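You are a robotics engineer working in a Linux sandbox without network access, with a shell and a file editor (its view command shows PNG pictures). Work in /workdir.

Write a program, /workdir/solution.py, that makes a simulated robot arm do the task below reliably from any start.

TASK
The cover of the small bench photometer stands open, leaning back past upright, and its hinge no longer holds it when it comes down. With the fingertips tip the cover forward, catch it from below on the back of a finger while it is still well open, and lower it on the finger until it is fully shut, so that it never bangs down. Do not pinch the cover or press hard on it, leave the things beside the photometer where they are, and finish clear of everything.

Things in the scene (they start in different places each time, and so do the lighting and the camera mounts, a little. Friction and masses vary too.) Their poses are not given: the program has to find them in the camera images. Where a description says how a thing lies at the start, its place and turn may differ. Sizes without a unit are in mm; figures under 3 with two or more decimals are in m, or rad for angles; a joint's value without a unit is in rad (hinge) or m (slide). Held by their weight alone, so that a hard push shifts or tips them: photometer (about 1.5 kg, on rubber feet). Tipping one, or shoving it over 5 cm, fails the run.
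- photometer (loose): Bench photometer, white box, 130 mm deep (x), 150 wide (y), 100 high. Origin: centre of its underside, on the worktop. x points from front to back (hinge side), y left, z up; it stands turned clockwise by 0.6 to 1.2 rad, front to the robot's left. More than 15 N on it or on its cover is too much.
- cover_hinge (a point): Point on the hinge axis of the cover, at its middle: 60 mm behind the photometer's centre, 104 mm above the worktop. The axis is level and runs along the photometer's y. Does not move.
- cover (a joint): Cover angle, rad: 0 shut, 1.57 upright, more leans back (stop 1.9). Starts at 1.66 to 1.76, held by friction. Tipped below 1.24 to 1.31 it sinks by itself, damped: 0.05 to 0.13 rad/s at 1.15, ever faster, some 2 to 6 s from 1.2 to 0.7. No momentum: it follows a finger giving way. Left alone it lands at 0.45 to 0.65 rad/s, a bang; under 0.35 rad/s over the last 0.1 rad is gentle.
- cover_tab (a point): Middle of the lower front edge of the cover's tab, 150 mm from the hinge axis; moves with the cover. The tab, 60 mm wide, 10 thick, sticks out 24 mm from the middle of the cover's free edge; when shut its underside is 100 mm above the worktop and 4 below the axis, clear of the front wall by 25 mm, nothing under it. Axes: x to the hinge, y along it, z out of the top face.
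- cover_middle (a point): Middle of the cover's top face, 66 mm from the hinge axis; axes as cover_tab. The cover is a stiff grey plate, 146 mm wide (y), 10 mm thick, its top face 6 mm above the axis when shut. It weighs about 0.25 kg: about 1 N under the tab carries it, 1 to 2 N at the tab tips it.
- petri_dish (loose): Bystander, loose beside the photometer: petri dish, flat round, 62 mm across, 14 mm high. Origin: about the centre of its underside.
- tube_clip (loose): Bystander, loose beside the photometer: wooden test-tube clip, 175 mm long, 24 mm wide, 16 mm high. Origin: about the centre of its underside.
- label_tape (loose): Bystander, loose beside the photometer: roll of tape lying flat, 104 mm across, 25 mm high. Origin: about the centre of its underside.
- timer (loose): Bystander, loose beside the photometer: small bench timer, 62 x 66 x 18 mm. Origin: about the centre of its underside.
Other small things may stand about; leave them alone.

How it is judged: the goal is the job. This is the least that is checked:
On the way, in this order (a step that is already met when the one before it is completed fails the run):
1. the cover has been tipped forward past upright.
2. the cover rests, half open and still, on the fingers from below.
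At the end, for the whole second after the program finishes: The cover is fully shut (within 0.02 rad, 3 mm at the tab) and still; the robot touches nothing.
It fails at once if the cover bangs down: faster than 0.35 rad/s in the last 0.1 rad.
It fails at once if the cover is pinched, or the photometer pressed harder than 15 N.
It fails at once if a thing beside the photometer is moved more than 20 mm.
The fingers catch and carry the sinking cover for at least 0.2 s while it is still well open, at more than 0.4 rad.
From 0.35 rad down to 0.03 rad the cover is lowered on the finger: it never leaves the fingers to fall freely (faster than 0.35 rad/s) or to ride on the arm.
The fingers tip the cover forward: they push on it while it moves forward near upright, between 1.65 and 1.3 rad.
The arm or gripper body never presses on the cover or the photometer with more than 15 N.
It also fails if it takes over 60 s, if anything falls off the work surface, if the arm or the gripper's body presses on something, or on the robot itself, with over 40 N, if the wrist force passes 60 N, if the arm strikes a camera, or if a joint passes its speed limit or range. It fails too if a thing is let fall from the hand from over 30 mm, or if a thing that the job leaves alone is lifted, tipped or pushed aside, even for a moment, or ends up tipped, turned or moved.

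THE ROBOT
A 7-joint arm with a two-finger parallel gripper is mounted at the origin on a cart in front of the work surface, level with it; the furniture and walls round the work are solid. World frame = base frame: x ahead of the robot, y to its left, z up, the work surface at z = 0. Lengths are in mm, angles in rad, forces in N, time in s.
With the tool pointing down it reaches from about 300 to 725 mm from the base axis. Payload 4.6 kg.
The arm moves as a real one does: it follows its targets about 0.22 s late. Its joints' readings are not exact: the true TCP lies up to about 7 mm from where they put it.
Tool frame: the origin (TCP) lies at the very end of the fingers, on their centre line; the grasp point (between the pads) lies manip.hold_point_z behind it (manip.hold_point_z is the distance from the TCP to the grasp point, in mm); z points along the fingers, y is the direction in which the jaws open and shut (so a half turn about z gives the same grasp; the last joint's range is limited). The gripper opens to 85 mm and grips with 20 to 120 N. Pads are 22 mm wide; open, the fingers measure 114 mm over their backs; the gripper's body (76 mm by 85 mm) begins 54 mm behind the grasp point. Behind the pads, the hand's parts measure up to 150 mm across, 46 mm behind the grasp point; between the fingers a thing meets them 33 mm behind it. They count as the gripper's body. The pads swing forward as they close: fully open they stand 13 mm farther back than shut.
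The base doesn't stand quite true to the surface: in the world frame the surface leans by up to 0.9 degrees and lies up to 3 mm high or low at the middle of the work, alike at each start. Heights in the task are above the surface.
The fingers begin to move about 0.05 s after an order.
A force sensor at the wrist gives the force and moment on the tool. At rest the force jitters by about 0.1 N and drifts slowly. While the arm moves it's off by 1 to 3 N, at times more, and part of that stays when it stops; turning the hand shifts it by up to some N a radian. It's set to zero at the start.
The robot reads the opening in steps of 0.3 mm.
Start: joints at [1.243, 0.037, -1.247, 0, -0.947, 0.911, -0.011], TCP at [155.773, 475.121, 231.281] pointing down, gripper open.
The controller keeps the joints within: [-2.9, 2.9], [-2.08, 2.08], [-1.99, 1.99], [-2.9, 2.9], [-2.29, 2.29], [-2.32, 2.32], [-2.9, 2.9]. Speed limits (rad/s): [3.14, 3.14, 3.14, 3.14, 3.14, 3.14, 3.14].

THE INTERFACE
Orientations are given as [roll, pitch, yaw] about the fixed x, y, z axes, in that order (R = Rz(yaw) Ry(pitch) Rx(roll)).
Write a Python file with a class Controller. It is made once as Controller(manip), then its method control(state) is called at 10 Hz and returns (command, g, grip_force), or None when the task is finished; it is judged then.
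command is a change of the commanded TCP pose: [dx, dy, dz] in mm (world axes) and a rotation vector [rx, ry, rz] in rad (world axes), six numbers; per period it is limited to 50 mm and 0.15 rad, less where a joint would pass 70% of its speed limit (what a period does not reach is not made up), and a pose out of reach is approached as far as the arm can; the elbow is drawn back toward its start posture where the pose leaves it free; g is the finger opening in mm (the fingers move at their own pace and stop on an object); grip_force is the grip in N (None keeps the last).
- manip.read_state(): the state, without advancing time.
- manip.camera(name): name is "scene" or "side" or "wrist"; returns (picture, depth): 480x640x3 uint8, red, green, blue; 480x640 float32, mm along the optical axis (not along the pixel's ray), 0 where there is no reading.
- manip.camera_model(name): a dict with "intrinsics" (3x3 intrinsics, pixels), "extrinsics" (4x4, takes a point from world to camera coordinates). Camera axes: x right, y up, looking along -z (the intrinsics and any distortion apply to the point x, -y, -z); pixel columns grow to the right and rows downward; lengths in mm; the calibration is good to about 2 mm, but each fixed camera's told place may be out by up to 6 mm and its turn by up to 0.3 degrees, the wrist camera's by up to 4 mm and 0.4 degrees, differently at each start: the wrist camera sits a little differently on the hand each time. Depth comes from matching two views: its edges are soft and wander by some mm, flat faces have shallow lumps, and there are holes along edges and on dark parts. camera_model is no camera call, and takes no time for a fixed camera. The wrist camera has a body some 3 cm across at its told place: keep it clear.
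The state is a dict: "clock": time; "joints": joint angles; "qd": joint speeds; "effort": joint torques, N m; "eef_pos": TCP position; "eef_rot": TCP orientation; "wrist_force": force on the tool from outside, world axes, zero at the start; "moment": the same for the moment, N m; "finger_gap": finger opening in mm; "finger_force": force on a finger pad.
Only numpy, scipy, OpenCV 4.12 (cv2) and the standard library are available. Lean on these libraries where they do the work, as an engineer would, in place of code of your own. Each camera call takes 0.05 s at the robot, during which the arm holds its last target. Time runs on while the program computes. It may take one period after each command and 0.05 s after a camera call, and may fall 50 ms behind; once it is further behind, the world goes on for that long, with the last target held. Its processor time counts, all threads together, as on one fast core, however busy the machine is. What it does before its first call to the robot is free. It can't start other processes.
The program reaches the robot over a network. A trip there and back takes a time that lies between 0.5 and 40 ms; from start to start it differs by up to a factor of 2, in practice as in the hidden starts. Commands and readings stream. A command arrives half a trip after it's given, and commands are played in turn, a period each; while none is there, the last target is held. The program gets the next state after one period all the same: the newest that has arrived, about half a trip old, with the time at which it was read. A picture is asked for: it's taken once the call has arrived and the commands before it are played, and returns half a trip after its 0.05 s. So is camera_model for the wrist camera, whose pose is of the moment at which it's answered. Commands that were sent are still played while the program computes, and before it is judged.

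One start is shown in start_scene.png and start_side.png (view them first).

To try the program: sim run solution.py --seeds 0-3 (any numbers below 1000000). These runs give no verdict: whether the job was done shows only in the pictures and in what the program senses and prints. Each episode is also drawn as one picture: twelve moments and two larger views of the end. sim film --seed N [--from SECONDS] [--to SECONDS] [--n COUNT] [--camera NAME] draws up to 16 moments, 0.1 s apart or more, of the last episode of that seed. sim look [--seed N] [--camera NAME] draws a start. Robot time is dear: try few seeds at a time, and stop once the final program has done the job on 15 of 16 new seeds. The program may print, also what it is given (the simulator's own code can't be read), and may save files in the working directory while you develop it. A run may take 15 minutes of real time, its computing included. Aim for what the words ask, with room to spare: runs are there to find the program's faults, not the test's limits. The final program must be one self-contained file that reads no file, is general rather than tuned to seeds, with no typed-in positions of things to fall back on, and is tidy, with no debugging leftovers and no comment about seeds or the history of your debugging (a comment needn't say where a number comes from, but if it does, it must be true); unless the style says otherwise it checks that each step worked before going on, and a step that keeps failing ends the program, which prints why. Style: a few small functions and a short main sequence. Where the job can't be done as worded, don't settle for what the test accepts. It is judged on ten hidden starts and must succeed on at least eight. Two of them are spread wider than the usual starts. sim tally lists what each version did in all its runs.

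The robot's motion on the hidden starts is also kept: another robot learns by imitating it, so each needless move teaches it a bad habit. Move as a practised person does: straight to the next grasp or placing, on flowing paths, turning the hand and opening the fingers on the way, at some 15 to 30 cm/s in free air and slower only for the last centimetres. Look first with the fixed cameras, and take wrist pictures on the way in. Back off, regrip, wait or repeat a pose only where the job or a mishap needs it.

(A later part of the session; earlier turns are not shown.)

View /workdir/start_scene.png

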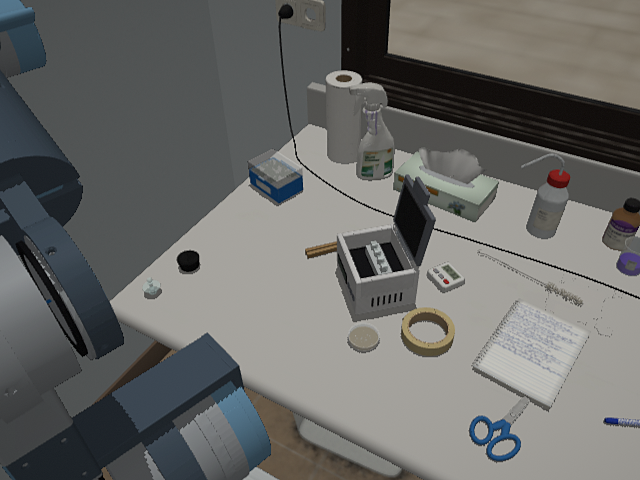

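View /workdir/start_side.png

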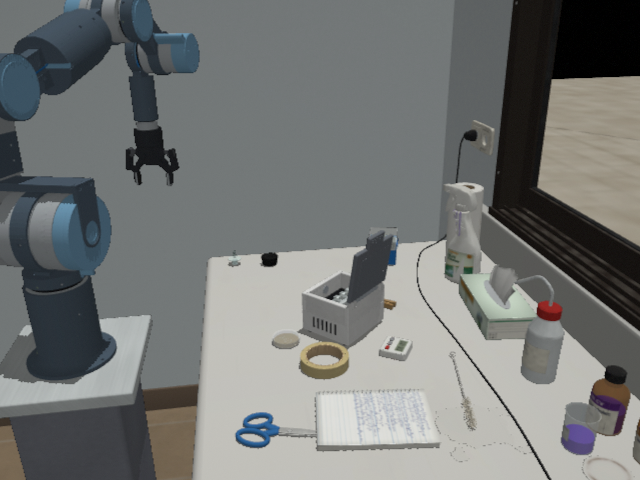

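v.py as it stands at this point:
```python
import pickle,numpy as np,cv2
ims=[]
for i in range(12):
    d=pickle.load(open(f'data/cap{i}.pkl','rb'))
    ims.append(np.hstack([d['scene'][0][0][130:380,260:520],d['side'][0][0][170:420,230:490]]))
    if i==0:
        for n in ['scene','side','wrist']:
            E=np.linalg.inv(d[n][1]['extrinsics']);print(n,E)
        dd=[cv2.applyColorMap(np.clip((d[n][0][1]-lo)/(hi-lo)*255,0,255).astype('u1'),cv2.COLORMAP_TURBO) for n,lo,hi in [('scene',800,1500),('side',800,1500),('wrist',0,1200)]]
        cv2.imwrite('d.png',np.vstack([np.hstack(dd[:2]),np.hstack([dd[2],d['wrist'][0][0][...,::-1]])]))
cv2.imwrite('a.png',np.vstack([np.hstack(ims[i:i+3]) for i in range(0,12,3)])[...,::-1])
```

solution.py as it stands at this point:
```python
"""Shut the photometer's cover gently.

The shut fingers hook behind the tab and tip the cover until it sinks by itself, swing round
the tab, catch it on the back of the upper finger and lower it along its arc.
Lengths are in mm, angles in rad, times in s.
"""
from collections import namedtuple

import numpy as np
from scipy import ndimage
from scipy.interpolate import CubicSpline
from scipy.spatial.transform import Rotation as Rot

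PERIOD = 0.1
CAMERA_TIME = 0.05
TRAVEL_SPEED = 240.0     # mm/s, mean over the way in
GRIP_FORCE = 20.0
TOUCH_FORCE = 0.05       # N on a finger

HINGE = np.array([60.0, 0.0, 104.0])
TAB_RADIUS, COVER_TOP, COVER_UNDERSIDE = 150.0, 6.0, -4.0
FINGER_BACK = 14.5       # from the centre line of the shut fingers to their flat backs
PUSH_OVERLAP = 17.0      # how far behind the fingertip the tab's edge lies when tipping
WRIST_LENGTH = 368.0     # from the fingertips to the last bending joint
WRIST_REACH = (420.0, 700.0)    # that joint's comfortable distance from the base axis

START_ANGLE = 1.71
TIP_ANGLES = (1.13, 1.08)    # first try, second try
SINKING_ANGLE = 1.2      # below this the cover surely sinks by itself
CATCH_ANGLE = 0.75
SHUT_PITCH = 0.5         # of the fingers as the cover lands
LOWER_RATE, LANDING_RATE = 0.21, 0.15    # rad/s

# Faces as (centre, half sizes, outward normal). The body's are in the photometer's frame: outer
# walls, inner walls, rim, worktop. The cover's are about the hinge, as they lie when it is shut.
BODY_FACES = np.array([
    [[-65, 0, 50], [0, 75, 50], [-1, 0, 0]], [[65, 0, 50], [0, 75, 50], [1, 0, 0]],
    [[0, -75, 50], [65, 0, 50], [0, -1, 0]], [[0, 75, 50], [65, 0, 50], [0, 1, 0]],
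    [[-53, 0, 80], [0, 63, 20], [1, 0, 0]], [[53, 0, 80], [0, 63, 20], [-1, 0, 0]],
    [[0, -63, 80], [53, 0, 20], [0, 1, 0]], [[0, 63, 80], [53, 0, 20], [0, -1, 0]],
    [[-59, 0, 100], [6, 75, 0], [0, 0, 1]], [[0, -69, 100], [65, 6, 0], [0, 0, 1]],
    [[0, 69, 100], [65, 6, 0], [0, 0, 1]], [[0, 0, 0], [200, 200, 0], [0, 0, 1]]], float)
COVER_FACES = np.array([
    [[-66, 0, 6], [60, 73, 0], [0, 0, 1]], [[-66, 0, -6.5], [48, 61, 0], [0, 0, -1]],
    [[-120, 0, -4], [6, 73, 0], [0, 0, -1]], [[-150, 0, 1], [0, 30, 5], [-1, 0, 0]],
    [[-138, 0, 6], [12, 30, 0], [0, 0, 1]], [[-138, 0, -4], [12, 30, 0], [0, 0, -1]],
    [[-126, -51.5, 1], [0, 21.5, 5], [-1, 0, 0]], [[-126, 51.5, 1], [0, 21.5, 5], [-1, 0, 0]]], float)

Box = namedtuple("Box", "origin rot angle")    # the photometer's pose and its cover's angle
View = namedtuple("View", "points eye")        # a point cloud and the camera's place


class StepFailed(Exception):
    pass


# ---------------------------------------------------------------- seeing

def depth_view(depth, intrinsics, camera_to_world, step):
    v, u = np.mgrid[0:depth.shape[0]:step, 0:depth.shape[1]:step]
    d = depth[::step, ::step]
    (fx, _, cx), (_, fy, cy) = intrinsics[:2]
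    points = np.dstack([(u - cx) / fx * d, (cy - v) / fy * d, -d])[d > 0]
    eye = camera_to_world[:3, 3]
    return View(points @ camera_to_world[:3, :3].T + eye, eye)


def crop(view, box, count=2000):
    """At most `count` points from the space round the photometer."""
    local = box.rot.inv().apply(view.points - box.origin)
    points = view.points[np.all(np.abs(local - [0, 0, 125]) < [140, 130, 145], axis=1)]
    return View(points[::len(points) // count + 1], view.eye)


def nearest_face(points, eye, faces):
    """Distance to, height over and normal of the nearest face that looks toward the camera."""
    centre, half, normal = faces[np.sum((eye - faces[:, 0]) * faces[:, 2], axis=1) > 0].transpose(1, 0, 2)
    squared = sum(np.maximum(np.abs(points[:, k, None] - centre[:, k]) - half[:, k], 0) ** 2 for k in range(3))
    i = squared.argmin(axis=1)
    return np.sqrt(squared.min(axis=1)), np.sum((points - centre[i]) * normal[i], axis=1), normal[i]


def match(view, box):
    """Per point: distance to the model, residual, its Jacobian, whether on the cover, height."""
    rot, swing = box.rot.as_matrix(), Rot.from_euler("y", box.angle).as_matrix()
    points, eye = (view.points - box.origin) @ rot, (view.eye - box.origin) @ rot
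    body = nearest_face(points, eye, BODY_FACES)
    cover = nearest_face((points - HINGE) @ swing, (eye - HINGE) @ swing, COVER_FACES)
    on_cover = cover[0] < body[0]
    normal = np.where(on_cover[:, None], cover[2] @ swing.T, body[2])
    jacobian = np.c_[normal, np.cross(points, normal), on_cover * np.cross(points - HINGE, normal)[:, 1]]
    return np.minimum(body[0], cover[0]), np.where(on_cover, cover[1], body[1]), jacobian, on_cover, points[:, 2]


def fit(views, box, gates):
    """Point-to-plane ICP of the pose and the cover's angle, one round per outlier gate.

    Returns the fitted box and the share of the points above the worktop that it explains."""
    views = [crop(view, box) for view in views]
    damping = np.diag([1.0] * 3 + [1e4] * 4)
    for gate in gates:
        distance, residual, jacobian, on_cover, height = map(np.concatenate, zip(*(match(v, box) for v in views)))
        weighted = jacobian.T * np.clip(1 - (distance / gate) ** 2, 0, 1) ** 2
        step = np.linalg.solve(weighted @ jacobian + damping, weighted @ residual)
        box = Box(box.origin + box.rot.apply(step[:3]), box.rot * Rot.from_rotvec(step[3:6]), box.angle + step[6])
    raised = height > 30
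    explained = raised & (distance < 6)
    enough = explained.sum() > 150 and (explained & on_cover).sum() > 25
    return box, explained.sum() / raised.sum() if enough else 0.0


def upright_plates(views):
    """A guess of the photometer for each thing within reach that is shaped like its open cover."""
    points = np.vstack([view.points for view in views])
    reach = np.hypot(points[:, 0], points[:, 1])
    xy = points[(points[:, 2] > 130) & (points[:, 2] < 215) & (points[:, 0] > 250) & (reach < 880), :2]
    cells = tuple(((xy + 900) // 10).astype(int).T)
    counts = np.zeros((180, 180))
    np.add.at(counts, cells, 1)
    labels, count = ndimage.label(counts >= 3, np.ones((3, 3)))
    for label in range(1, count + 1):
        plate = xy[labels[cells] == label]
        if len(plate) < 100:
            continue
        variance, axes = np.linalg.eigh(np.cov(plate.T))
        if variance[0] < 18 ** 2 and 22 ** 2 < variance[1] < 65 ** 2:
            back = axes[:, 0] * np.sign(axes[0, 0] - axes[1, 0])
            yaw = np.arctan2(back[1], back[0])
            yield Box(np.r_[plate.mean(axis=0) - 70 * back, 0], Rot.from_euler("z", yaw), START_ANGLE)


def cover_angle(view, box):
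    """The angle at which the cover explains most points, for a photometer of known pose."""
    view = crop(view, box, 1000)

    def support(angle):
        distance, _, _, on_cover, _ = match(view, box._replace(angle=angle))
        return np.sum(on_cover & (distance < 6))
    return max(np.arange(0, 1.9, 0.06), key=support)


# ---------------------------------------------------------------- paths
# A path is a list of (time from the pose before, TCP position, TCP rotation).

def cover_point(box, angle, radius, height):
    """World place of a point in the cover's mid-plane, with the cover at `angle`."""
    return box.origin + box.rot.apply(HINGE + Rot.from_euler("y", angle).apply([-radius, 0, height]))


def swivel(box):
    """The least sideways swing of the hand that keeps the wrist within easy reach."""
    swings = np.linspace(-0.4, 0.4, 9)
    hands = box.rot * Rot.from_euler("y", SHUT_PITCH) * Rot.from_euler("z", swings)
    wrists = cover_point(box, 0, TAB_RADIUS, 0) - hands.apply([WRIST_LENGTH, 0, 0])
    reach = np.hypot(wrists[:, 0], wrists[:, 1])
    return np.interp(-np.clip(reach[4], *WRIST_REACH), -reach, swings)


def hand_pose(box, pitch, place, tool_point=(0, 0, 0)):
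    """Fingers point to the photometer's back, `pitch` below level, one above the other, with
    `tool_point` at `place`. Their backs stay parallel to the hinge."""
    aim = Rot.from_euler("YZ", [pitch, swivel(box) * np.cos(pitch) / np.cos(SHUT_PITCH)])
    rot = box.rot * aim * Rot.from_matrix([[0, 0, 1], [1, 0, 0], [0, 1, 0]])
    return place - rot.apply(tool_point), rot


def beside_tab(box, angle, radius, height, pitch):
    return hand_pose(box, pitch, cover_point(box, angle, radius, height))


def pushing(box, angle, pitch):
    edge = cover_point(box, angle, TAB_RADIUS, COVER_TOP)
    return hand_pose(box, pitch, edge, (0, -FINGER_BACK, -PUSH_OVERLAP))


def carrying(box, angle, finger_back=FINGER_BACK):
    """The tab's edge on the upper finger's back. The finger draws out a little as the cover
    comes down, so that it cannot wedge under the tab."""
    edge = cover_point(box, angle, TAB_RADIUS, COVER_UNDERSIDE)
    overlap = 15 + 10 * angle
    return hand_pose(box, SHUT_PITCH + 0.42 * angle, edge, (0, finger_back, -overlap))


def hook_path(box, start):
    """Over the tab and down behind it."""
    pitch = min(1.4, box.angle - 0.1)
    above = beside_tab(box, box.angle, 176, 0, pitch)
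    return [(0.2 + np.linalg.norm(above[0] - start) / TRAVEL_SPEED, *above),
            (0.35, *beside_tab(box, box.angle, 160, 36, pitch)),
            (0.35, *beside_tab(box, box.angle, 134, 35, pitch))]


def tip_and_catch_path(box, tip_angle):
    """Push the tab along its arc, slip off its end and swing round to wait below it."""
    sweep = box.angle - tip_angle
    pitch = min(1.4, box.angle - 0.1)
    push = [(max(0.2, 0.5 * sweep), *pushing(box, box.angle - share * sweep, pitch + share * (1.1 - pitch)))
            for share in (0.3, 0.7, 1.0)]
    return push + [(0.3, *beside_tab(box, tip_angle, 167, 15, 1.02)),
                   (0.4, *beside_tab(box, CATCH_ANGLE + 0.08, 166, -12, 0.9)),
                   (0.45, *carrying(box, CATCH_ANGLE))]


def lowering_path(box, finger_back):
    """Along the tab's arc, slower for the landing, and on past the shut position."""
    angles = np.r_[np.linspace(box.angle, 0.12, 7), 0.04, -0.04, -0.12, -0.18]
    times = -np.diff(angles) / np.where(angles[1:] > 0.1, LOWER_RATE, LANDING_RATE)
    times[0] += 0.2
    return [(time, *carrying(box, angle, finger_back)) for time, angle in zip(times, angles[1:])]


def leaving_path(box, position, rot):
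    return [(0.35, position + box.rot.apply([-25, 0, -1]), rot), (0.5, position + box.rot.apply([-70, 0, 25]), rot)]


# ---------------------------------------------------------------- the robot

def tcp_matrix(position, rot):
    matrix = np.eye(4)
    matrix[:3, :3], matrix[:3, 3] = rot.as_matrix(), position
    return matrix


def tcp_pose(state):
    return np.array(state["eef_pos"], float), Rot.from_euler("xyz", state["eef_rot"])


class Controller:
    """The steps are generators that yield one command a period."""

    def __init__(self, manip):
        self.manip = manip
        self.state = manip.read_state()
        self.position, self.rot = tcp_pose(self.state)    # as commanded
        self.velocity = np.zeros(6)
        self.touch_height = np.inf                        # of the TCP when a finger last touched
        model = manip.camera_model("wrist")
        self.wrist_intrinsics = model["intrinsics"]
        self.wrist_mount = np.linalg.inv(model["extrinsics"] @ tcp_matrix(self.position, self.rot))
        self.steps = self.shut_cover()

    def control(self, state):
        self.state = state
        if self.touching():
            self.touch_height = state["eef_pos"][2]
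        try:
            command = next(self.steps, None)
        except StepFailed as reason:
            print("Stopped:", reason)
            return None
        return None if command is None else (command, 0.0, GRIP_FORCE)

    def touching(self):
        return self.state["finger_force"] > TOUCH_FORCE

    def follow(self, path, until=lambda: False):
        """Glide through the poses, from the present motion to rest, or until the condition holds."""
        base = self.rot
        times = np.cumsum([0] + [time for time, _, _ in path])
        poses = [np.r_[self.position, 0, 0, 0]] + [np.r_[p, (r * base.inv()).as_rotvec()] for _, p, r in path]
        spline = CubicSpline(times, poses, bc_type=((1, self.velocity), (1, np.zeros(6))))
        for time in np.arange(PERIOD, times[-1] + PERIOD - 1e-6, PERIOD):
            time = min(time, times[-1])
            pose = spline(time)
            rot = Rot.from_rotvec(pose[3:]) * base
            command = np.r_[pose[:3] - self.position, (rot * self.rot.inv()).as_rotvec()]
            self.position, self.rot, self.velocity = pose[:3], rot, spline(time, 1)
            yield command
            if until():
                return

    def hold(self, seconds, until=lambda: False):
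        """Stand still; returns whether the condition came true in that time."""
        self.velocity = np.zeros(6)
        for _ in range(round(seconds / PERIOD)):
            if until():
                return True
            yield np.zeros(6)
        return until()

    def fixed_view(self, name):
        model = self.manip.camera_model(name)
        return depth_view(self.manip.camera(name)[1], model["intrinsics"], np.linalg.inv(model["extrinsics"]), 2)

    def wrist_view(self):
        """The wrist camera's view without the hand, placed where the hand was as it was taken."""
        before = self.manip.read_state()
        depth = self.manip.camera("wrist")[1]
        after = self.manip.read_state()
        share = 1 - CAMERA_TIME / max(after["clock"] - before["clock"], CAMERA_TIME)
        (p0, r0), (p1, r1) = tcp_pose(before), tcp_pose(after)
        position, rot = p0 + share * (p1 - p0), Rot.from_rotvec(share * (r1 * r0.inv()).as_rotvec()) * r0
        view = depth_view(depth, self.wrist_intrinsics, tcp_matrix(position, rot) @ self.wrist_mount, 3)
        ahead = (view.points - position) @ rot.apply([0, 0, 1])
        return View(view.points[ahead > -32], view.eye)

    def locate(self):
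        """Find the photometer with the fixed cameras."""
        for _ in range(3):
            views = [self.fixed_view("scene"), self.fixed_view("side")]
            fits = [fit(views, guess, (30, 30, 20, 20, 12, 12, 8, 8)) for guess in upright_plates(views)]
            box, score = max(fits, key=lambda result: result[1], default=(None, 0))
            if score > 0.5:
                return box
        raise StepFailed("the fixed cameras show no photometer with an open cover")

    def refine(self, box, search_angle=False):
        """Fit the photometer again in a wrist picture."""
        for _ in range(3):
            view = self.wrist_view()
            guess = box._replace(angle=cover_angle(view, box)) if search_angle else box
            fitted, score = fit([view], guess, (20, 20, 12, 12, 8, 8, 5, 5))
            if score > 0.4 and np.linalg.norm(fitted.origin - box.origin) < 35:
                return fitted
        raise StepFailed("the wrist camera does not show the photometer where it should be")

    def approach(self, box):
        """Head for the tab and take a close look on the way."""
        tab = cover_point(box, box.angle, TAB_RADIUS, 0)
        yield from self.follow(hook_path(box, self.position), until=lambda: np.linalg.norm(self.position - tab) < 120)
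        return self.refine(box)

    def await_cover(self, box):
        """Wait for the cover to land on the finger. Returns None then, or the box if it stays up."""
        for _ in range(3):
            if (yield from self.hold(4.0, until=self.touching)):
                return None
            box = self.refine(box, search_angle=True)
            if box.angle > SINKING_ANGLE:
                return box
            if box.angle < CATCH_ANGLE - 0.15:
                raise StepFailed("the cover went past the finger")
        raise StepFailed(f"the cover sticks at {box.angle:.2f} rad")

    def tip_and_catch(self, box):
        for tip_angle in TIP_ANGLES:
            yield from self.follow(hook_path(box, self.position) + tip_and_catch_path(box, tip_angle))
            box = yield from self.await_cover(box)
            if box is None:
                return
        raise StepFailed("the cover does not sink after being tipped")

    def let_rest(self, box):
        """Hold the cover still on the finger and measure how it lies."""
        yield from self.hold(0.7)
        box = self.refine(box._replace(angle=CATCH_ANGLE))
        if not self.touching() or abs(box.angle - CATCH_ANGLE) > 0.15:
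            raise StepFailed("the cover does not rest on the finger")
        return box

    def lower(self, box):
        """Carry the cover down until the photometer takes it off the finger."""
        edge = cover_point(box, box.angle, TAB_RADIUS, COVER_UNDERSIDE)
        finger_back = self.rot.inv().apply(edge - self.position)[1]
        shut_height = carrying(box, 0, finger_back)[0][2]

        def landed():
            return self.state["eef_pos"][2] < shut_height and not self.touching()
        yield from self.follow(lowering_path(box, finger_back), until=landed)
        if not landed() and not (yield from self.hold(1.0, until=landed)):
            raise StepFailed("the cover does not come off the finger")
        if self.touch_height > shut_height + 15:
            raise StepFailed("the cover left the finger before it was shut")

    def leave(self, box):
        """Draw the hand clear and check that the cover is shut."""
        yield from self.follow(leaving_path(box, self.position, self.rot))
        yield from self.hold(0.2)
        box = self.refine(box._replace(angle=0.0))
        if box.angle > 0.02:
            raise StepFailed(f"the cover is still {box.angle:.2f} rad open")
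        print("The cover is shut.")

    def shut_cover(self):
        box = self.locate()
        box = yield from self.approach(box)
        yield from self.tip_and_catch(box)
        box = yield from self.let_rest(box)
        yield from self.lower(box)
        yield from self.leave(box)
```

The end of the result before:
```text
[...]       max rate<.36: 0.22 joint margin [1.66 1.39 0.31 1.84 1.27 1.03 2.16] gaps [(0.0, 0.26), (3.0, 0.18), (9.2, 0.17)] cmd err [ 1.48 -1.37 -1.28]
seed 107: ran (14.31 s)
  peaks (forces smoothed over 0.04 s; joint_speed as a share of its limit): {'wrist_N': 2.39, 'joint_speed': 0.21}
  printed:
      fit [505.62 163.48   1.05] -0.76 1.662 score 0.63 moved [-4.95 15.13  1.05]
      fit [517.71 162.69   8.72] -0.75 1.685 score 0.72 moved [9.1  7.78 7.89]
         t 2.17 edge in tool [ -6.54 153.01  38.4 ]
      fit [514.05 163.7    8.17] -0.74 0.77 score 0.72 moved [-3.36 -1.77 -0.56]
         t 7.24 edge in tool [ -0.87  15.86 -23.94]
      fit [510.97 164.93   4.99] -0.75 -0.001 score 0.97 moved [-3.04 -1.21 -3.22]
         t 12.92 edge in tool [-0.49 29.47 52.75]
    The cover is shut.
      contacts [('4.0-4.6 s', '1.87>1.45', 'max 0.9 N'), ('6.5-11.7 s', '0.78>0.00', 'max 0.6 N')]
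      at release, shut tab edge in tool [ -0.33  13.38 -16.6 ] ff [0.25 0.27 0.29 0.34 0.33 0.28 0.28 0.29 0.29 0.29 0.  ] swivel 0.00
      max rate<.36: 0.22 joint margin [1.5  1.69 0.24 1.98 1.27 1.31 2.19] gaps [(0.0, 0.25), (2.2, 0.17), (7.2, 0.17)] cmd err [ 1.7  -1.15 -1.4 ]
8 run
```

```bash
cd /workdir; sed -i 's/TIP_ANGLES = (1.13, 1.08)/TIP_ANGLES = (1.11, 1.07)/; s/(30, 30, 20, 20, 12, 12, 8, 8)) for/np.geomspace(35, 8, 16)) for/; s/if score > 0.5:/if score > 0.45:/' solution.py
python3 off.py | tail -18 | head -9| cut -c1-130
OMP_NUM_THREADS=1 python3 - <<'E'
from solution import *
import pickle,time
for i in range(12):
    d=pickle.load(open(f'data/cap{i}.pkl','rb'));t=time.time()
    V=[depth_view(d[n][0][1],d[n][1]['intrinsics'],np.linalg.inv(d[n][1]['extrinsics']),2) for n in ['scene','side']]
    print([(b.origin.round(),round(b.angle,2),round(s,2)) for b,s in (fit(V,g,np.geomspace(35,8,16)) for g in upright_plates(V))],round(time.time()-t,2))
E
cat solution.py wrap.py > dev.py && python3 -m py_compile dev.py && sim run dev.py --seeds 200-207 > r1.txt; grep -E "seed.*ran|stopped|Stopped|shut\.|peaks|contacts|release|rate" r1.txt | cut -c1-170; grep -o "score [0-9.]*" r1.txt | sort | head -3
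```

```text
1.31 0 0 [21.54 10.39] {'rel': array([4.84, 1.12]), 'arr': array([5.84, 0.88]), 'catch': array([6.18, 0.74])}
1.31 6 0 [21.22  7.84] {'rel': array([4.9 , 1.15]), 'arr': array([5.84, 0.95]), 'catch': array([6.34, 0.77])}
1.31 -6 0 [24.53 11.95] {'rel': array([4.8 , 1.09]), 'arr': array([5.84, 0.8 ]), 'catch': array([6.04, 0.72])}
1.31 0 6 [27.48 15.64] {'rel': array([4.8 , 1.15]), 'arr': array([5.84, 0.92]), 'catch': array([6.26, 0.77])}
1.31 0 -6 [15.6   5.69] {'rel': array([4.92, 1.09]), 'arr': array([5.84, 0.84]), 'catch': array([6.12, 0.72])}
1.31 5 5 [26.06 12.74] {'rel': array([4.84, 1.17]), 'arr': array([5.84, 0.98]), 'catch': array([6.38, 0.8 ])}
1.31 -5 -5 [18.37  8.87] {'rel': array([4.8 , 1.08]), 'arr': array([5.84, 0.78]), 'catch': array([6.02, 0.7 ])}
1.31 -5 5 [28.23 15.58] {'rel': array([4.78, 1.12]), 'arr': array([5.84, 0.86]), 'catch': array([6.12, 0.74])}
1.31 5 -5 [16.29  4.55] {'rel': array([4.94, 1.12]), 'arr': array([5.84, 0.9 ]), 'catch': array([6.24, 0.74])}
[(array([602., 100.,   8.]), np.float64(1.66), np.float64(0.67))] 0.06
[(array([522., 131.,   3.]), np.float64(1.67), np.float64(0.73))] 0.1
[(array([609.,  32.,   3.]), np.float64(1.71), np.float64(0.73))] 0.06
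[(array([509., 104.,  -0.]), np.float64(1.73), np.float64(0.65))] 0.05
[(array([574., 137.,   3.]), np.float64(1.73), np.float64(0.73))] 0.06
[(array([566., 151.,   6.]), np.float64(1.7), np.float64(0.71))] 0.06
[(array([517., 264.,   5.]), np.float64(1.72), np.float64(0.71))] 0.07
[(array([559., 285.,   5.]), np.float64(1.63), np.float64(0.77))] 0.05
[(array([499.,  77.,   5.]), np.float64(1.73), np.float64(0.7))] 0.05
[(array([635.,  90.,   3.]), np.float64(1.69), np.float64(0.69))] 0.06
[(array([525.,  78.,  -3.]), np.float64(1.75), np.float64(0.74))] 0.05
[(array([545.,  85.,   8.]), np.float64(1.71), np.float64(0.69))] 0.05
seed 200: ran (15.26 s)
  peaks (forces smoothed over 0.04 s; joint_speed as a share of its limit): {'wrist_N': 2.34, 'joint_speed': 0.18}
    The cover is shut.
      contacts [('4.7-5.4 s', '1.90>1.41', 'max 1.1 N'), ('7.6-12.7 s', '0.77>0.01', 'max 0.5 N')]
      at release, shut tab edge in tool [  0.74  12.2  -14.86] ff [0.18 0.2  0.22 0.25 0.21 0.22 0.22 0.22 0.21 0.21 0.  ] swivel 0.00
      max rate<.36: 0.21 joint margin [1.66 1.42 0.59 1.93 1.27 1.1  2.31] gaps [(0.0, 0.27), (2.9, 0.19), (8.3, 0.18)] cmd err [ 1.23 -1.76 -1.59]
seed 201: ran (15.6 s)
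  peaks (forces smoothed over 0.04 s; joint_speed as a share of its limit): {'wrist_N': 2.46, 'joint_speed': 0.2}
    The cover is shut.
      contacts [('4.5-5.3 s', '1.95>1.41', 'max 0.9 N'), ('7.9-13.0 s', '0.78>0.01', 'max 0.5 N')]
      at release, shut tab edge in tool [ -0.25  12.02 -16.03] ff [0.16 0.17 0.18 0.19 0.19 0.2  0.19 0.19 0.2  0.23 0.  ] swivel 0.00
      max rate<.36: 0.22 joint margin [1.66 1.56 0.26 1.88 1.27 1.18 2.18] gaps [(0.0, 0.24), (2.8, 0.17), (8.6, 0.17)] cmd err [ 1.6  -1.26 -1.28]
seed 202: ran (15.02 s, 0.06 s of it while the program computed)
  peaks (forces smoothed over 0.04 s; joint_speed as a share of its limit): {'wrist_N': 2.53, 'joint_speed': 0.23}
    The cover is shut.
      contacts [('4.7-5.4 s', '1.88>1.42', 'max 0.9 N'), ('7.2-12.4 s', '0.80>0.02', 'max 0.8 N')]
      at release, shut tab edge in tool [  0.75  11.   -15.85] ff [0.23 0.26 0.26 0.26 0.26 0.26 0.26 0.26 0.25 0.25 0.  ] swivel -0.12
      max rate<.36: 0.22 joint margin [1.66 1.74 0.03 1.93 1.2  1.3  2.01] gaps [(0.0, 0.33), (2.9, 0.19), (7.9, 0.18)] cmd err [ 1.83 -1.29 -1.4 ]
seed 203: ran (15.87 s)
  peaks (forces smoothed over 0.04 s; joint_speed as a share of its limit): {'wrist_N': 2.78, 'joint_speed': 0.18}
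    The cover is shut.
      contacts [('4.9-5.6 s', '1.92>1.43', 'max 0.9 N'), ('8.2-13.3 s', '0.77>0.00', 'max 0.5 N')]
      at release, shut tab edge in tool [  0.17  13.56 -15.26] ff [0.17 0.17 0.18 0.2  0.23 0.22 0.21 0.22 0.21 0.21 0.  ] swivel 0.00
      max rate<.36: 0.22 joint margin [1.66 1.43 0.56 1.91 1.28 1.06 2.31] gaps [(0.0, 0.28), (3.0, 0.19), (8.9, 0.18)] cmd err [ 1.33 -1.67 -1.48]
seed 204: ran (14.47 s)
  peaks (forces smoothed over 0.04 s; joint_speed as a share of its limit): {'wrist_N': 2.41, 'joint_speed': 0.16}
    The cover is shut.
      contacts [('4.3-5.0 s', '1.91>1.42', 'max 0.8 N'), ('6.9-11.9 s', '0.76>0.02', 'max 0.7 N')]
      at release, shut tab edge in tool [  0.82  12.13 -13.99] ff [0.21 0.21 0.22 0.23 0.24 0.24 0.24 0.23 0.24 0.24 0.  ] swivel 0.00
      max rate<.36: 0.22 joint margin [1.66 1.19 0.74 1.97 1.31 1.07 2.34] gaps [(0.0, 0.24), (2.5, 0.18), (7.6, 0.17)] cmd err [ 1.13 -1.43 -1.13]
seed 205: ran (14.9 s)
  peaks (forces smoothed over 0.04 s; joint_speed as a share of its limit): {'wrist_N': 2.28, 'joint_speed': 0.18}
    The cover is shut.
      contacts [('4.1-4.8 s', '1.93>1.45', 'max 0.8 N'), ('7.1-12.3 s', '0.80>0.02', 'max 0.6 N')]
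      at release, shut tab edge in tool [ -0.78  10.86 -15.52] ff [0.2  0.21 0.22 0.22 0.22 0.23 0.23 0.22 0.22 0.22 0.  ] swivel 0.00
      max rate<.36: 0.22 joint margin [1.66 1.33 0.65 2.02 1.28 1.22 2.24] gaps [(0.0, 0.24), (2.4, 0.18), (7.8, 0.17)] cmd err [ 1.27 -1.4  -1.33]
seed 206: ran (14.64 s)
  peaks (forces smoothed over 0.04 s; joint_speed as a share of its limit): {'wrist_N': 2.27, 'joint_speed': 0.19}
    The cover is shut.
      contacts [('4.3-5.1 s', '1.97>1.41', 'max 1.1 N'), ('7.0-12.0 s', '0.77>0.01', 'max 0.6 N')]
      at release, shut tab edge in tool [  0.07  12.75 -15.76] ff [0.26 0.24 0.26 0.26 0.26 0.26 0.25 0.25 0.25 0.25 0.  ] swivel 0.00
      max rate<.36: 0.22 joint margin [1.66 1.56 0.38 2.   1.25 1.3  2.21] gaps [(0.0, 0.27), (2.6, 0.18), (7.7, 0.18)] cmd err [ 1.44 -1.57 -1.39]
seed 207: ran (15.22 s)
  peaks (forces smoothed over 0.04 s; joint_speed as a share of its limit): {'wrist_N': 2.34, 'joint_speed': 0.2}
    The cover is shut.
      contacts [('4.2-5.0 s', '1.89>1.42', 'max 0.8 N'), ('7.5-12.6 s', '0.79>0.03', 'max 0.5 N')]
      at release, shut tab edge in tool [ -0.3    9.95 -14.17] ff [0.16 0.17 0.2  0.23 0.2  0.21 0.21 0.2  0.2  0.19 0.  ] swivel 0.00
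      max rate<.36: 0.21 joint margin [1.63 1.63 0.31 1.97 1.27 1.28 2.21] gaps [(0.0, 0.25), (2.4, 0.18), (8.2, 0.18)] cmd err [ 1.56 -1.31 -1.39]
score 0.56
score 0.68
score 0.68
```

```bash
cd /workdir; sim run dev.py --seeds 208-213 > r2.txt; grep -E "seed.*ran|stopped|Stopped|shut\.|peaks|contacts|release|rate" r2.txt | cut -c1-150; grep -o "score [0-9.]*" r2.txt | sort | head -3; sim run solution.py --seeds 214-215; sim tally; ls pics | tail -20
```

```bash
cd /workdir; sed -n '1,35p;140,420p' solution.py
```

```text
seed 208: ran (14.85 s, 0.05 s of it while the program computed)
  peaks (forces smoothed over 0.04 s; joint_speed as a share of its limit): {'wrist_N': 2.48, 'joint_speed': 0.22}
    The cover is shut.
      contacts [('4.7-5.4 s', '1.90>1.42', 'max 0.9 N'), ('7.1-12.3 s', '0.79>0.00', 'max 0.6 N')]
      at release, shut tab edge in tool [  0.1   13.61 -16.5 ] ff [0.26 0.27 0.27 0.28 0.28 0.29 0.29 0.28 0.28 0.28 0.  ] swivel 0.00
      max rate<.36: 0.22 joint margin [1.66 1.46 0.33 1.86 1.28 1.09 2.19] gaps [(0.0, 0.29), (2.9, 0.17), (7.8, 0.18)] cmd err [ 1.57 -1.3  -1.28]
seed 209: ran (14.79 s, 0.09 s of it while the program computed)
  peaks (forces smoothed over 0.04 s; joint_speed as a share of its limit): {'wrist_N': 2.14, 'joint_speed': 0.16}
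    The cover is shut.
      contacts [('4.1-4.8 s', '1.93>1.44', 'max 1.4 N'), ('7.0-12.2 s', '0.79>0.01', 'max 0.6 N')]
      at release, shut tab edge in tool [  0.52  12.57 -16.13] ff [0.22 0.23 0.24 0.24 0.24 0.24 0.24 0.23 0.24 0.24 0.  ] swivel 0.07
      max rate<.36: 0.22 joint margin [1.66 1.   0.74 1.99 1.32 0.95 2.31] gaps [(0.0, 0.33), (2.5, 0.17), (7.7, 0.18)] cmd err [ 0.87 -1.59 -1.38]
seed 210: ran (15.31 s)
  peaks (forces smoothed over 0.04 s; joint_speed as a share of its limit): {'wrist_N': 2.75, 'joint_speed': 0.22}
    The cover is shut.
      contacts [('4.3-5.0 s', '1.93>1.45', 'max 1.0 N'), ('7.4-12.7 s', '0.80>-0.01', 'max 0.6 N')]
      at release, shut tab edge in tool [  0.69  14.5  -16.72] ff [0.21 0.22 0.23 0.24 0.27 0.33 0.29 0.24 0.25 0.26 0.  ] swivel 0.00
      max rate<.36: 0.22 joint margin [1.57 1.77 0.13 1.98 1.24 1.34 2.17] gaps [(0.0, 0.24), (2.5, 0.18), (8.1, 0.18)] cmd err [ 1.62 -1.29 -1.41]
seed 211: ran (14.95 s, 0.05 s of it while the program computed)
  peaks (forces smoothed over 0.04 s; joint_speed as a share of its limit): {'wrist_N': 2.29, 'joint_speed': 0.22}
    The cover is shut.
      contacts [('4.2-4.9 s', '1.86>1.40', 'max 0.8 N'), ('7.2-12.4 s', '0.78>0.01', 'max 0.5 N')]
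      at release, shut tab edge in tool [ -0.64  12.88 -16.29] ff [0.19 0.2  0.24 0.26 0.21 0.23 0.23 0.23 0.22 0.22 0.  ] swivel 0.00
      max rate<.36: 0.22 joint margin [1.53 1.74 0.15 1.99 1.24 1.36 2.16] gaps [(0.0, 0.3), (2.3, 0.17), (7.9, 0.18)] cmd err [ 1.63 -1.22 -1.31]
seed 212: ran (15.26 s)
  peaks (forces smoothed over 0.04 s; joint_speed as a share of its limit): {'wrist_N': 2.37, 'joint_speed': 0.24}
    The cover is shut.
      contacts [('4.5-5.2 s', '1.93>1.45', 'max 0.9 N'), ('7.5-12.7 s', '0.80>0.02', 'max 0.6 N')]
      at release, shut tab edge in tool [  0.9   10.16 -15.95] ff [0.2  0.21 0.22 0.21 0.21 0.22 0.23 0.27 0.24 0.22 0.  ] swivel -0.24
      max rate<.36: 0.22 joint margin [1.65 1.83 0.04 2.02 1.18 1.35 1.97] gaps [(0.0, 0.28), (2.7, 0.18), (8.2, 0.18)] cmd err [ 1.91 -1.2  -1.43]
seed 213: ran (14.65 s)
  peaks (forces smoothed over 0.04 s; joint_speed as a share of its limit): {'wrist_N': 2.29, 'joint_speed': 0.16}
    The cover is shut.
      contacts [('4.4-5.1 s', '1.94>1.44', 'max 0.9 N'), ('6.9-12.1 s', '0.78>0.00', 'max 0.6 N')]
      at release, shut tab edge in tool [ -0.67  13.52 -16.06] ff [0.27 0.28 0.28 0.29 0.3  0.29 0.29 0.29 0.29 0.29 0.  ] swivel 0.00
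      max rate<.36: 0.22 joint margin [1.66 1.22 0.74 1.93 1.32 0.98 2.36] gaps [(0.0, 0.27), (2.6, 0.18), (7.6, 0.18)] cmd err [ 1.51 -1.45 -1.35]
score 0.35
score 0.66
score 0.69
seed 214: ran (14.32 s)
  peaks (forces smoothed over 0.04 s; joint_speed as a share of its limit): {'wrist_N': 2.61, 'joint_speed': 0.22}
  printed:
    The cover is shut.
seed 215: ran (15.86 s)
  peaks (forces smoothed over 0.04 s; joint_speed as a share of its limit): {'wrist_N': 2.6, 'joint_speed': 0.24}
  printed:
    The cover is shut.
seed 214 drawn, picture: /workdir/pics/film_52_214.png
seed 215 drawn, picture: /workdir/pics/film_52_215.png
2 run
versions 1-1: 1 runs
version 2, cap.py: 11 runs, on seeds 1-11; peak wrist force 0 N, highest fall 0 mm, largest shift of a thing to be left alone 0 mm
version 3, ex.py: 2 runs, on seeds 3-4; peak wrist force 1 N, highest fall 0 mm, largest shift of a thing to be left alone 0 mm
version 4, ex.py: 1 runs, on seeds 4; peak wrist force 3 N, highest fall 0 mm, largest shift of a thing to be left alone 0 mm
version 5, dev.py: 3 runs, on seeds 0-2; peak wrist force 6 N, highest fall 0 mm, largest shift of a thing to be left alone 0 mm
version 6, dev.py: 2 runs, on seeds 8-9; peak wrist force 7 N, highest fall 0 mm, largest shift of a thing to be left alone 0 mm
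version 7, dev.py: 3 runs, on seeds 7-9; peak wrist force 0 N, highest fall 0 mm, largest shift of a thing to be left alone 0 mm
version 8, dev.py: 3 runs, on seeds 7-9; peak wrist force 3 N, highest fall 0 mm, largest shift of a thing to be left alone 0 mm
version 9, dev.py: 1 runs, on seeds 2; peak wrist force 3 N, highest fall 0 mm, largest shift of a thing to be left alone 0 mm
version 10, dev.py: 1 runs, on seeds 1; peak wrist force 2 N, highest fall 0 mm, largest shift of a thing to be left alone 0 mm
version 11, dev.py: 8 runs, on seeds 100-107; peak wrist force 3 N, highest fall 0 mm, largest shift of a thing to be left alone 0 mm
version 12, dev.py: 14 runs, on seeds 200-213; peak wrist force 3 N, highest fall 0 mm, largest shift of a thing to be left alone 0 mm
version 13, solution.py as it stands: 2 runs, on seeds 214-215; peak wrist force 3 N, highest fall 0 mm, largest shift of a thing to be left alone 0 mm
film_36_105.png
film_36_106.png
film_36_107.png
film_44_200.png
film_44_201.png
film_44_202.png
film_44_203.png
film_44_204.png
film_44_205.png
film_44_206.png
film_44_207.png
film_50_208.png
film_50_209.png
film_50_210.png
film_50_211.png
film_50_212.png
film_50_213.png
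film_52_214.png
film_52_215.png
part_0_8.png
```

```text
"""Shut the photometer's cover gently.

The shut fingers hook behind the tab and tip the cover until it sinks by itself, swing round
the tab, catch it on the back of the upper finger and lower it along its arc.
Lengths are in mm, angles in rad, times in s.
"""
from collections import namedtuple

import numpy as np
from scipy import ndimage
from scipy.interpolate import CubicSpline
from scipy.spatial.transform import Rotation as Rot

PERIOD = 0.1
CAMERA_TIME = 0.05
TRAVEL_SPEED = 240.0     # mm/s, mean over the way in
GRIP_FORCE = 20.0
TOUCH_FORCE = 0.05       # N on a finger

HINGE = np.array([60.0, 0.0, 104.0])
TAB_RADIUS, COVER_TOP, COVER_UNDERSIDE = 150.0, 6.0, -4.0
FINGER_BACK = 14.5       # from the centre line of the shut fingers to their flat backs
PUSH_OVERLAP = 17.0      # how far behind the fingertip the tab's edge lies when tipping
WRIST_LENGTH = 368.0     # from the fingertips to the last bending joint
WRIST_REACH = (420.0, 700.0)    # that joint's comfortable distance from the base axis

START_ANGLE = 1.71
TIP_ANGLES = (1.11, 1.07)    # first try, second try
SINKING_ANGLE = 1.2      # below this the cover surely sinks by itself
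CATCH_ANGLE = 0.75
SHUT_PITCH = 0.5         # of the fingers as the cover lands
LOWER_RATE, LANDING_RATE = 0.21, 0.15    # rad/s

# Faces as (centre, half sizes, outward normal). The body's are in the photometer's frame: outer
# walls, inner walls, rim, worktop. The cover's are about the hinge, as they lie when it is shut.


# ---------------------------------------------------------------- paths
# A path is a list of (time from the pose before, TCP position, TCP rotation).

def cover_point(box, angle, radius, height):
    """World place of a point in the cover's mid-plane, with the cover at `angle`."""
    return box.origin + box.rot.apply(HINGE + Rot.from_euler("y", angle).apply([-radius, 0, height]))


def swivel(box):
    """The least sideways swing of the hand that keeps the wrist within easy reach."""
    swings = np.linspace(-0.4, 0.4, 9)
    hands = box.rot * Rot.from_euler("y", SHUT_PITCH) * Rot.from_euler("z", swings)
    wrists = cover_point(box, 0, TAB_RADIUS, 0) - hands.apply([WRIST_LENGTH, 0, 0])
    reach = np.hypot(wrists[:, 0], wrists[:, 1])
    return np.interp(-np.clip(reach[4], *WRIST_REACH), -reach, swings)


def hand_pose(box, pitch, place, tool_point=(0, 0, 0)):
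    """Fingers point to the photometer's back, `pitch` below level, one above the other, with
    `tool_point` at `place`. Their backs stay parallel to the hinge."""
    aim = Rot.from_euler("YZ", [pitch, swivel(box) * np.cos(pitch) / np.cos(SHUT_PITCH)])
    rot = box.rot * aim * Rot.from_matrix([[0, 0, 1], [1, 0, 0], [0, 1, 0]])
    return place - rot.apply(tool_point), rot


def beside_tab(box, angle, radius, height, pitch):
    return hand_pose(box, pitch, cover_point(box, angle, radius, height))


def pushing(box, angle, pitch):
    edge = cover_point(box, angle, TAB_RADIUS, COVER_TOP)
    return hand_pose(box, pitch, edge, (0, -FINGER_BACK, -PUSH_OVERLAP))


def carrying(box, angle, finger_back=FINGER_BACK):
    """The tab's edge on the upper finger's back. The finger draws out a little as the cover
    comes down, so that it cannot wedge under the tab."""
    edge = cover_point(box, angle, TAB_RADIUS, COVER_UNDERSIDE)
    overlap = 15 + 10 * angle
    return hand_pose(box, SHUT_PITCH + 0.42 * angle, edge, (0, finger_back, -overlap))


def hook_path(box, start):
    """Over the tab and down behind it."""
    pitch = min(1.4, box.angle - 0.1)
    above = beside_tab(box, box.angle, 176, 0, pitch)
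    return [(0.2 + np.linalg.norm(above[0] - start) / TRAVEL_SPEED, *above),
            (0.35, *beside_tab(box, box.angle, 160, 36, pitch)),
            (0.35, *beside_tab(box, box.angle, 134, 35, pitch))]


def tip_and_catch_path(box, tip_angle):
    """Push the tab along its arc, slip off its end and swing round to wait below it."""
    sweep = box.angle - tip_angle
    pitch = min(1.4, box.angle - 0.1)
    push = [(max(0.2, 0.5 * sweep), *pushing(box, box.angle - share * sweep, pitch + share * (1.1 - pitch)))
            for share in (0.3, 0.7, 1.0)]
    return push + [(0.3, *beside_tab(box, tip_angle, 167, 15, 1.02)),
                   (0.4, *beside_tab(box, CATCH_ANGLE + 0.08, 166, -12, 0.9)),
                   (0.45, *carrying(box, CATCH_ANGLE))]


def lowering_path(box, finger_back):
    """Along the tab's arc, slower for the landing, and on past the shut position."""
    angles = np.r_[np.linspace(box.angle, 0.12, 7), 0.04, -0.04, -0.12, -0.18]
    times = -np.diff(angles) / np.where(angles[1:] > 0.1, LOWER_RATE, LANDING_RATE)
    times[0] += 0.2
    return [(time, *carrying(box, angle, finger_back)) for time, angle in zip(times, angles[1:])]


def leaving_path(box, position, rot):
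    return [(0.35, position + box.rot.apply([-25, 0, -1]), rot), (0.5, position + box.rot.apply([-70, 0, 25]), rot)]


# ---------------------------------------------------------------- the robot

def tcp_matrix(position, rot):
    matrix = np.eye(4)
    matrix[:3, :3], matrix[:3, 3] = rot.as_matrix(), position
    return matrix


def tcp_pose(state):
    return np.array(state["eef_pos"], float), Rot.from_euler("xyz", state["eef_rot"])


class Controller:
    """The steps are generators that yield one command a period."""

    def __init__(self, manip):
        self.manip = manip
        self.state = manip.read_state()
        self.position, self.rot = tcp_pose(self.state)    # as commanded
        self.velocity = np.zeros(6)
        self.touch_height = np.inf                        # of the TCP when a finger last touched
        model = manip.camera_model("wrist")
        self.wrist_intrinsics = model["intrinsics"]
        self.wrist_mount = np.linalg.inv(model["extrinsics"] @ tcp_matrix(self.position, self.rot))
        self.steps = self.shut_cover()

    def control(self, state):
        self.state = state
        if self.touching():
            self.touch_height = state["eef_pos"][2]
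        try:
            command = next(self.steps, None)
        except StepFailed as reason:
            print("Stopped:", reason)
            return None
        return None if command is None else (command, 0.0, GRIP_FORCE)

    def touching(self):
        return self.state["finger_force"] > TOUCH_FORCE

    def follow(self, path, until=lambda: False):
        """Glide through the poses, from the present motion to rest, or until the condition holds."""
        base = self.rot
        times = np.cumsum([0] + [time for time, _, _ in path])
        poses = [np.r_[self.position, 0, 0, 0]] + [np.r_[p, (r * base.inv()).as_rotvec()] for _, p, r in path]
        spline = CubicSpline(times, poses, bc_type=((1, self.velocity), (1, np.zeros(6))))
        for time in np.arange(PERIOD, times[-1] + PERIOD - 1e-6, PERIOD):
            time = min(time, times[-1])
            pose = spline(time)
            rot = Rot.from_rotvec(pose[3:]) * base
            command = np.r_[pose[:3] - self.position, (rot * self.rot.inv()).as_rotvec()]
            self.position, self.rot, self.velocity = pose[:3], rot, spline(time, 1)
            yield command
            if until():
                return

    def hold(self, seconds, until=lambda: False):
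        """Stand still; returns whether the condition came true in that time."""
        self.velocity = np.zeros(6)
        for _ in range(round(seconds / PERIOD)):
            if until():
                return True
            yield np.zeros(6)
        return until()

    def fixed_view(self, name):
        model = self.manip.camera_model(name)
        return depth_view(self.manip.camera(name)[1], model["intrinsics"], np.linalg.inv(model["extrinsics"]), 2)

    def wrist_view(self):
        """The wrist camera's view without the hand, placed where the hand was as it was taken."""
        before = self.manip.read_state()
        depth = self.manip.camera("wrist")[1]
        after = self.manip.read_state()
        share = 1 - CAMERA_TIME / max(after["clock"] - before["clock"], CAMERA_TIME)
        (p0, r0), (p1, r1) = tcp_pose(before), tcp_pose(after)
        position, rot = p0 + share * (p1 - p0), Rot.from_rotvec(share * (r1 * r0.inv()).as_rotvec()) * r0
        view = depth_view(depth, self.wrist_intrinsics, tcp_matrix(position, rot) @ self.wrist_mount, 3)
        ahead = (view.points - position) @ rot.apply([0, 0, 1])
        return View(view.points[ahead > -32], view.eye)

    def locate(self):
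        """Find the photometer with the fixed cameras."""
        for _ in range(3):
            views = [self.fixed_view("scene"), self.fixed_view("side")]
            fits = [fit(views, guess, np.geomspace(35, 8, 16)) for guess in upright_plates(views)]
            box, score = max(fits, key=lambda result: result[1], default=(None, 0))
            if score > 0.45:
                return box
        raise StepFailed("the fixed cameras show no photometer with an open cover")

    def refine(self, box, search_angle=False):
        """Fit the photometer again in a wrist picture."""
        for _ in range(3):
            view = self.wrist_view()
            guess = box._replace(angle=cover_angle(view, box)) if search_angle else box
            fitted, score = fit([view], guess, (20, 20, 12, 12, 8, 8, 5, 5))
            if score > 0.4 and np.linalg.norm(fitted.origin - box.origin) < 35:
                return fitted
        raise StepFailed("the wrist camera does not show the photometer where it should be")

    def approach(self, box):
        """Head for the tab and take a close look on the way."""
        tab = cover_point(box, box.angle, TAB_RADIUS, 0)
        yield from self.follow(hook_path(box, self.position), until=lambda: np.linalg.norm(self.position - tab) < 120)
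        return self.refine(box)

    def await_cover(self, box):
        """Wait for the cover to land on the finger. Returns None then, or the box if it stays up."""
        for _ in range(3):
            if (yield from self.hold(4.0, until=self.touching)):
                return None
            box = self.refine(box, search_angle=True)
            if box.angle > SINKING_ANGLE:
                return box
            if box.angle < CATCH_ANGLE - 0.15:
                raise StepFailed("the cover went past the finger")
        raise StepFailed(f"the cover sticks at {box.angle:.2f} rad")

    def tip_and_catch(self, box):
        for tip_angle in TIP_ANGLES:
            yield from self.follow(hook_path(box, self.position) + tip_and_catch_path(box, tip_angle))
            box = yield from self.await_cover(box)
            if box is None:
                return
        raise StepFailed("the cover does not sink after being tipped")

    def let_rest(self, box):
        """Hold the cover still on the finger and measure how it lies."""
        yield from self.hold(0.7)
        box = self.refine(box._replace(angle=CATCH_ANGLE))
        if not self.touching() or abs(box.angle - CATCH_ANGLE) > 0.15:
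            raise StepFailed("the cover does not rest on the finger")
        return box

    def lower(self, box):
        """Carry the cover down until the photometer takes it off the finger."""
        edge = cover_point(box, box.angle, TAB_RADIUS, COVER_UNDERSIDE)
        finger_back = self.rot.inv().apply(edge - self.position)[1]
        shut_height = carrying(box, 0, finger_back)[0][2]

        def landed():
            return self.state["eef_pos"][2] < shut_height and not self.touching()
        yield from self.follow(lowering_path(box, finger_back), until=landed)
        if not landed() and not (yield from self.hold(1.0, until=landed)):
            raise StepFailed("the cover does not come off the finger")
        if self.touch_height > shut_height + 15:
            raise StepFailed("the cover left the finger before it was shut")

    def leave(self, box):
        """Draw the hand clear and check that the cover is shut."""
        yield from self.follow(leaving_path(box, self.position, self.rot))
        yield from self.hold(0.2)
        box = self.refine(box._replace(angle=0.0))
        if box.angle > 0.02:
            raise StepFailed(f"the cover is still {box.angle:.2f} rad open")
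        print("The cover is shut.")

    def shut_cover(self):
        box = self.locate()
        box = yield from self.approach(box)
        yield from self.tip_and_catch(box)
        box = yield from self.let_rest(box)
        yield from self.lower(box)
        yield from self.leave(box)
```

```bash
cd /workdir; grep -h -B3 -A3 -E "score 0.(35|56)" r1.txt r2.txt | cut -c1-130; grep -h -B1 "edge in tool" r1.txt r2.txt | grep fit | awk '{for(i=1;i<=NF;i++) if($i=="score") printf "%s ", $(i-1)}'
```

View /workdir/pics/film_52_215.png

```text
seed 207: ran (15.22 s)
  peaks (forces smoothed over 0.04 s; joint_speed as a share of its limit): {'wrist_N': 2.34, 'joint_speed': 0.2}
  printed:
      fit [531.61 118.72   6.1 ] -0.85 1.682 score 0.56 moved [-6.18 14.81  6.1 ]
      fit [547.61 120.4    5.52] -0.86 1.694 score 0.74 moved [ 9.35 13.11 -0.2 ]
         t 2.37 edge in tool [  0.02 149.78  47.71]
      fit [543.59 125.03   4.02] -0.85 0.771 score 0.72 moved [-6.12 -0.02 -1.54]
--
seed 209: ran (14.79 s, 0.09 s of it while the program computed)
  peaks (forces smoothed over 0.04 s; joint_speed as a share of its limit): {'wrist_N': 2.14, 'joint_speed': 0.16}
  printed:
      fit [315.68 895.64   4.83] -1.56 1.478 score 0.35 moved [-11.12  13.05   4.83]
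      fit [595.4  176.28   7.41] -1.17 1.757 score 0.73 moved [0.72 6.87 7.41]
      fit [596.06 192.83  11.04] -1.19 1.671 score 0.75 moved [-14.8    6.94   4.53]
         t 2.45 edge in tool [ 28.4  122.95  49.38]
1.663 0.76 0.003 1.74 0.768 0.006 1.672 0.775 0.009 1.734 0.774 0.005 1.711 0.761 0.009 1.679 0.778 0.002 1.716 0.755 0.003 1.694 0.771 0.009 1.669 0.789 0.009 1.671 0.771 0.002 1.755 0.799 0.002 1.67 0.769 0.006 1.694 0.773 0.005 1.705 0.777 0.002
```

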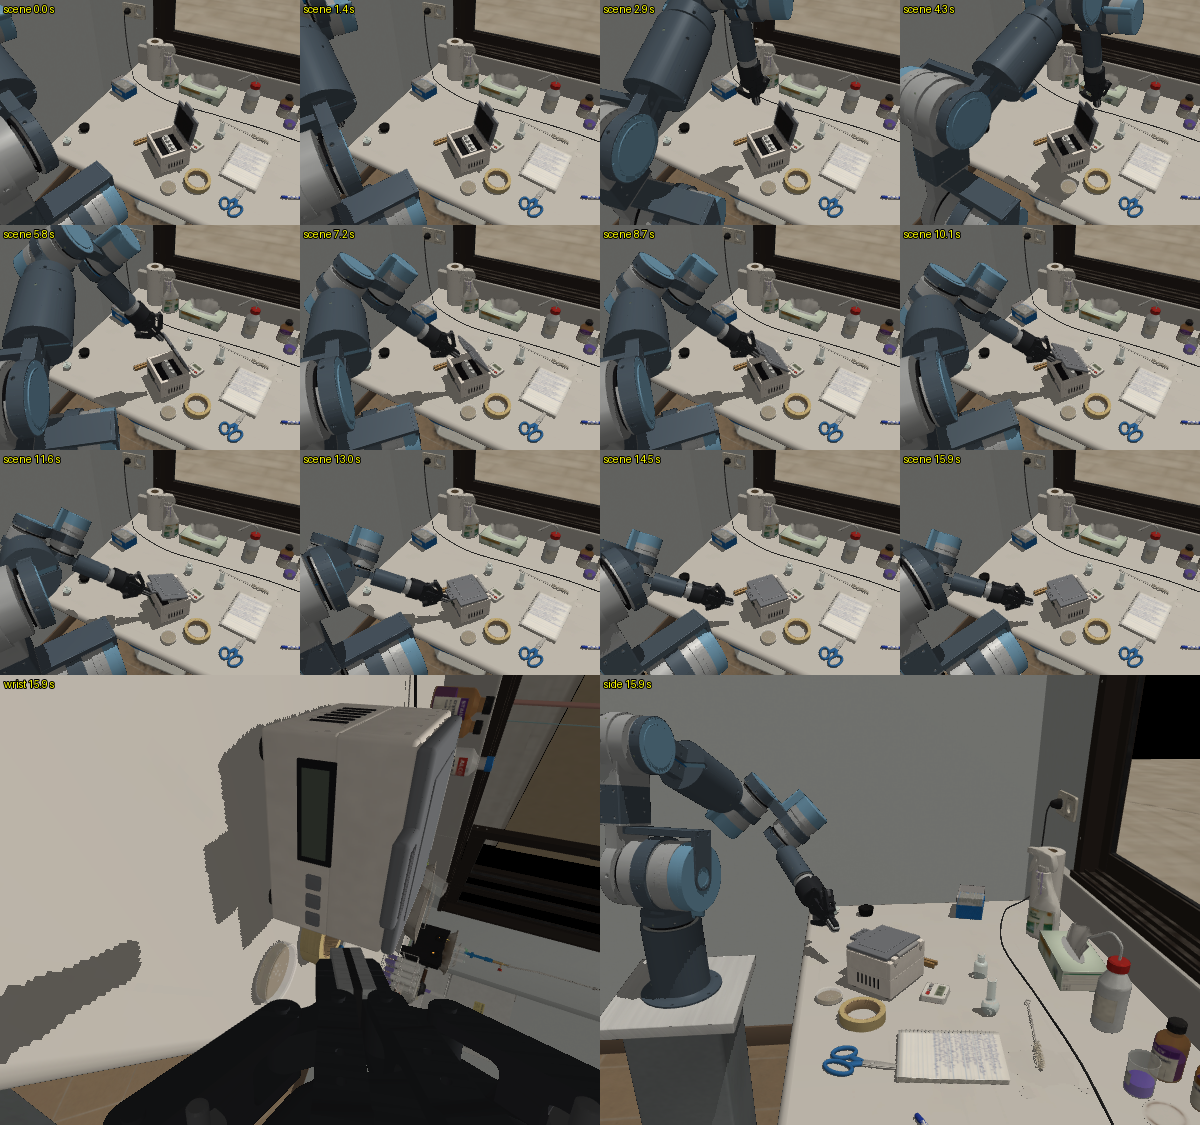

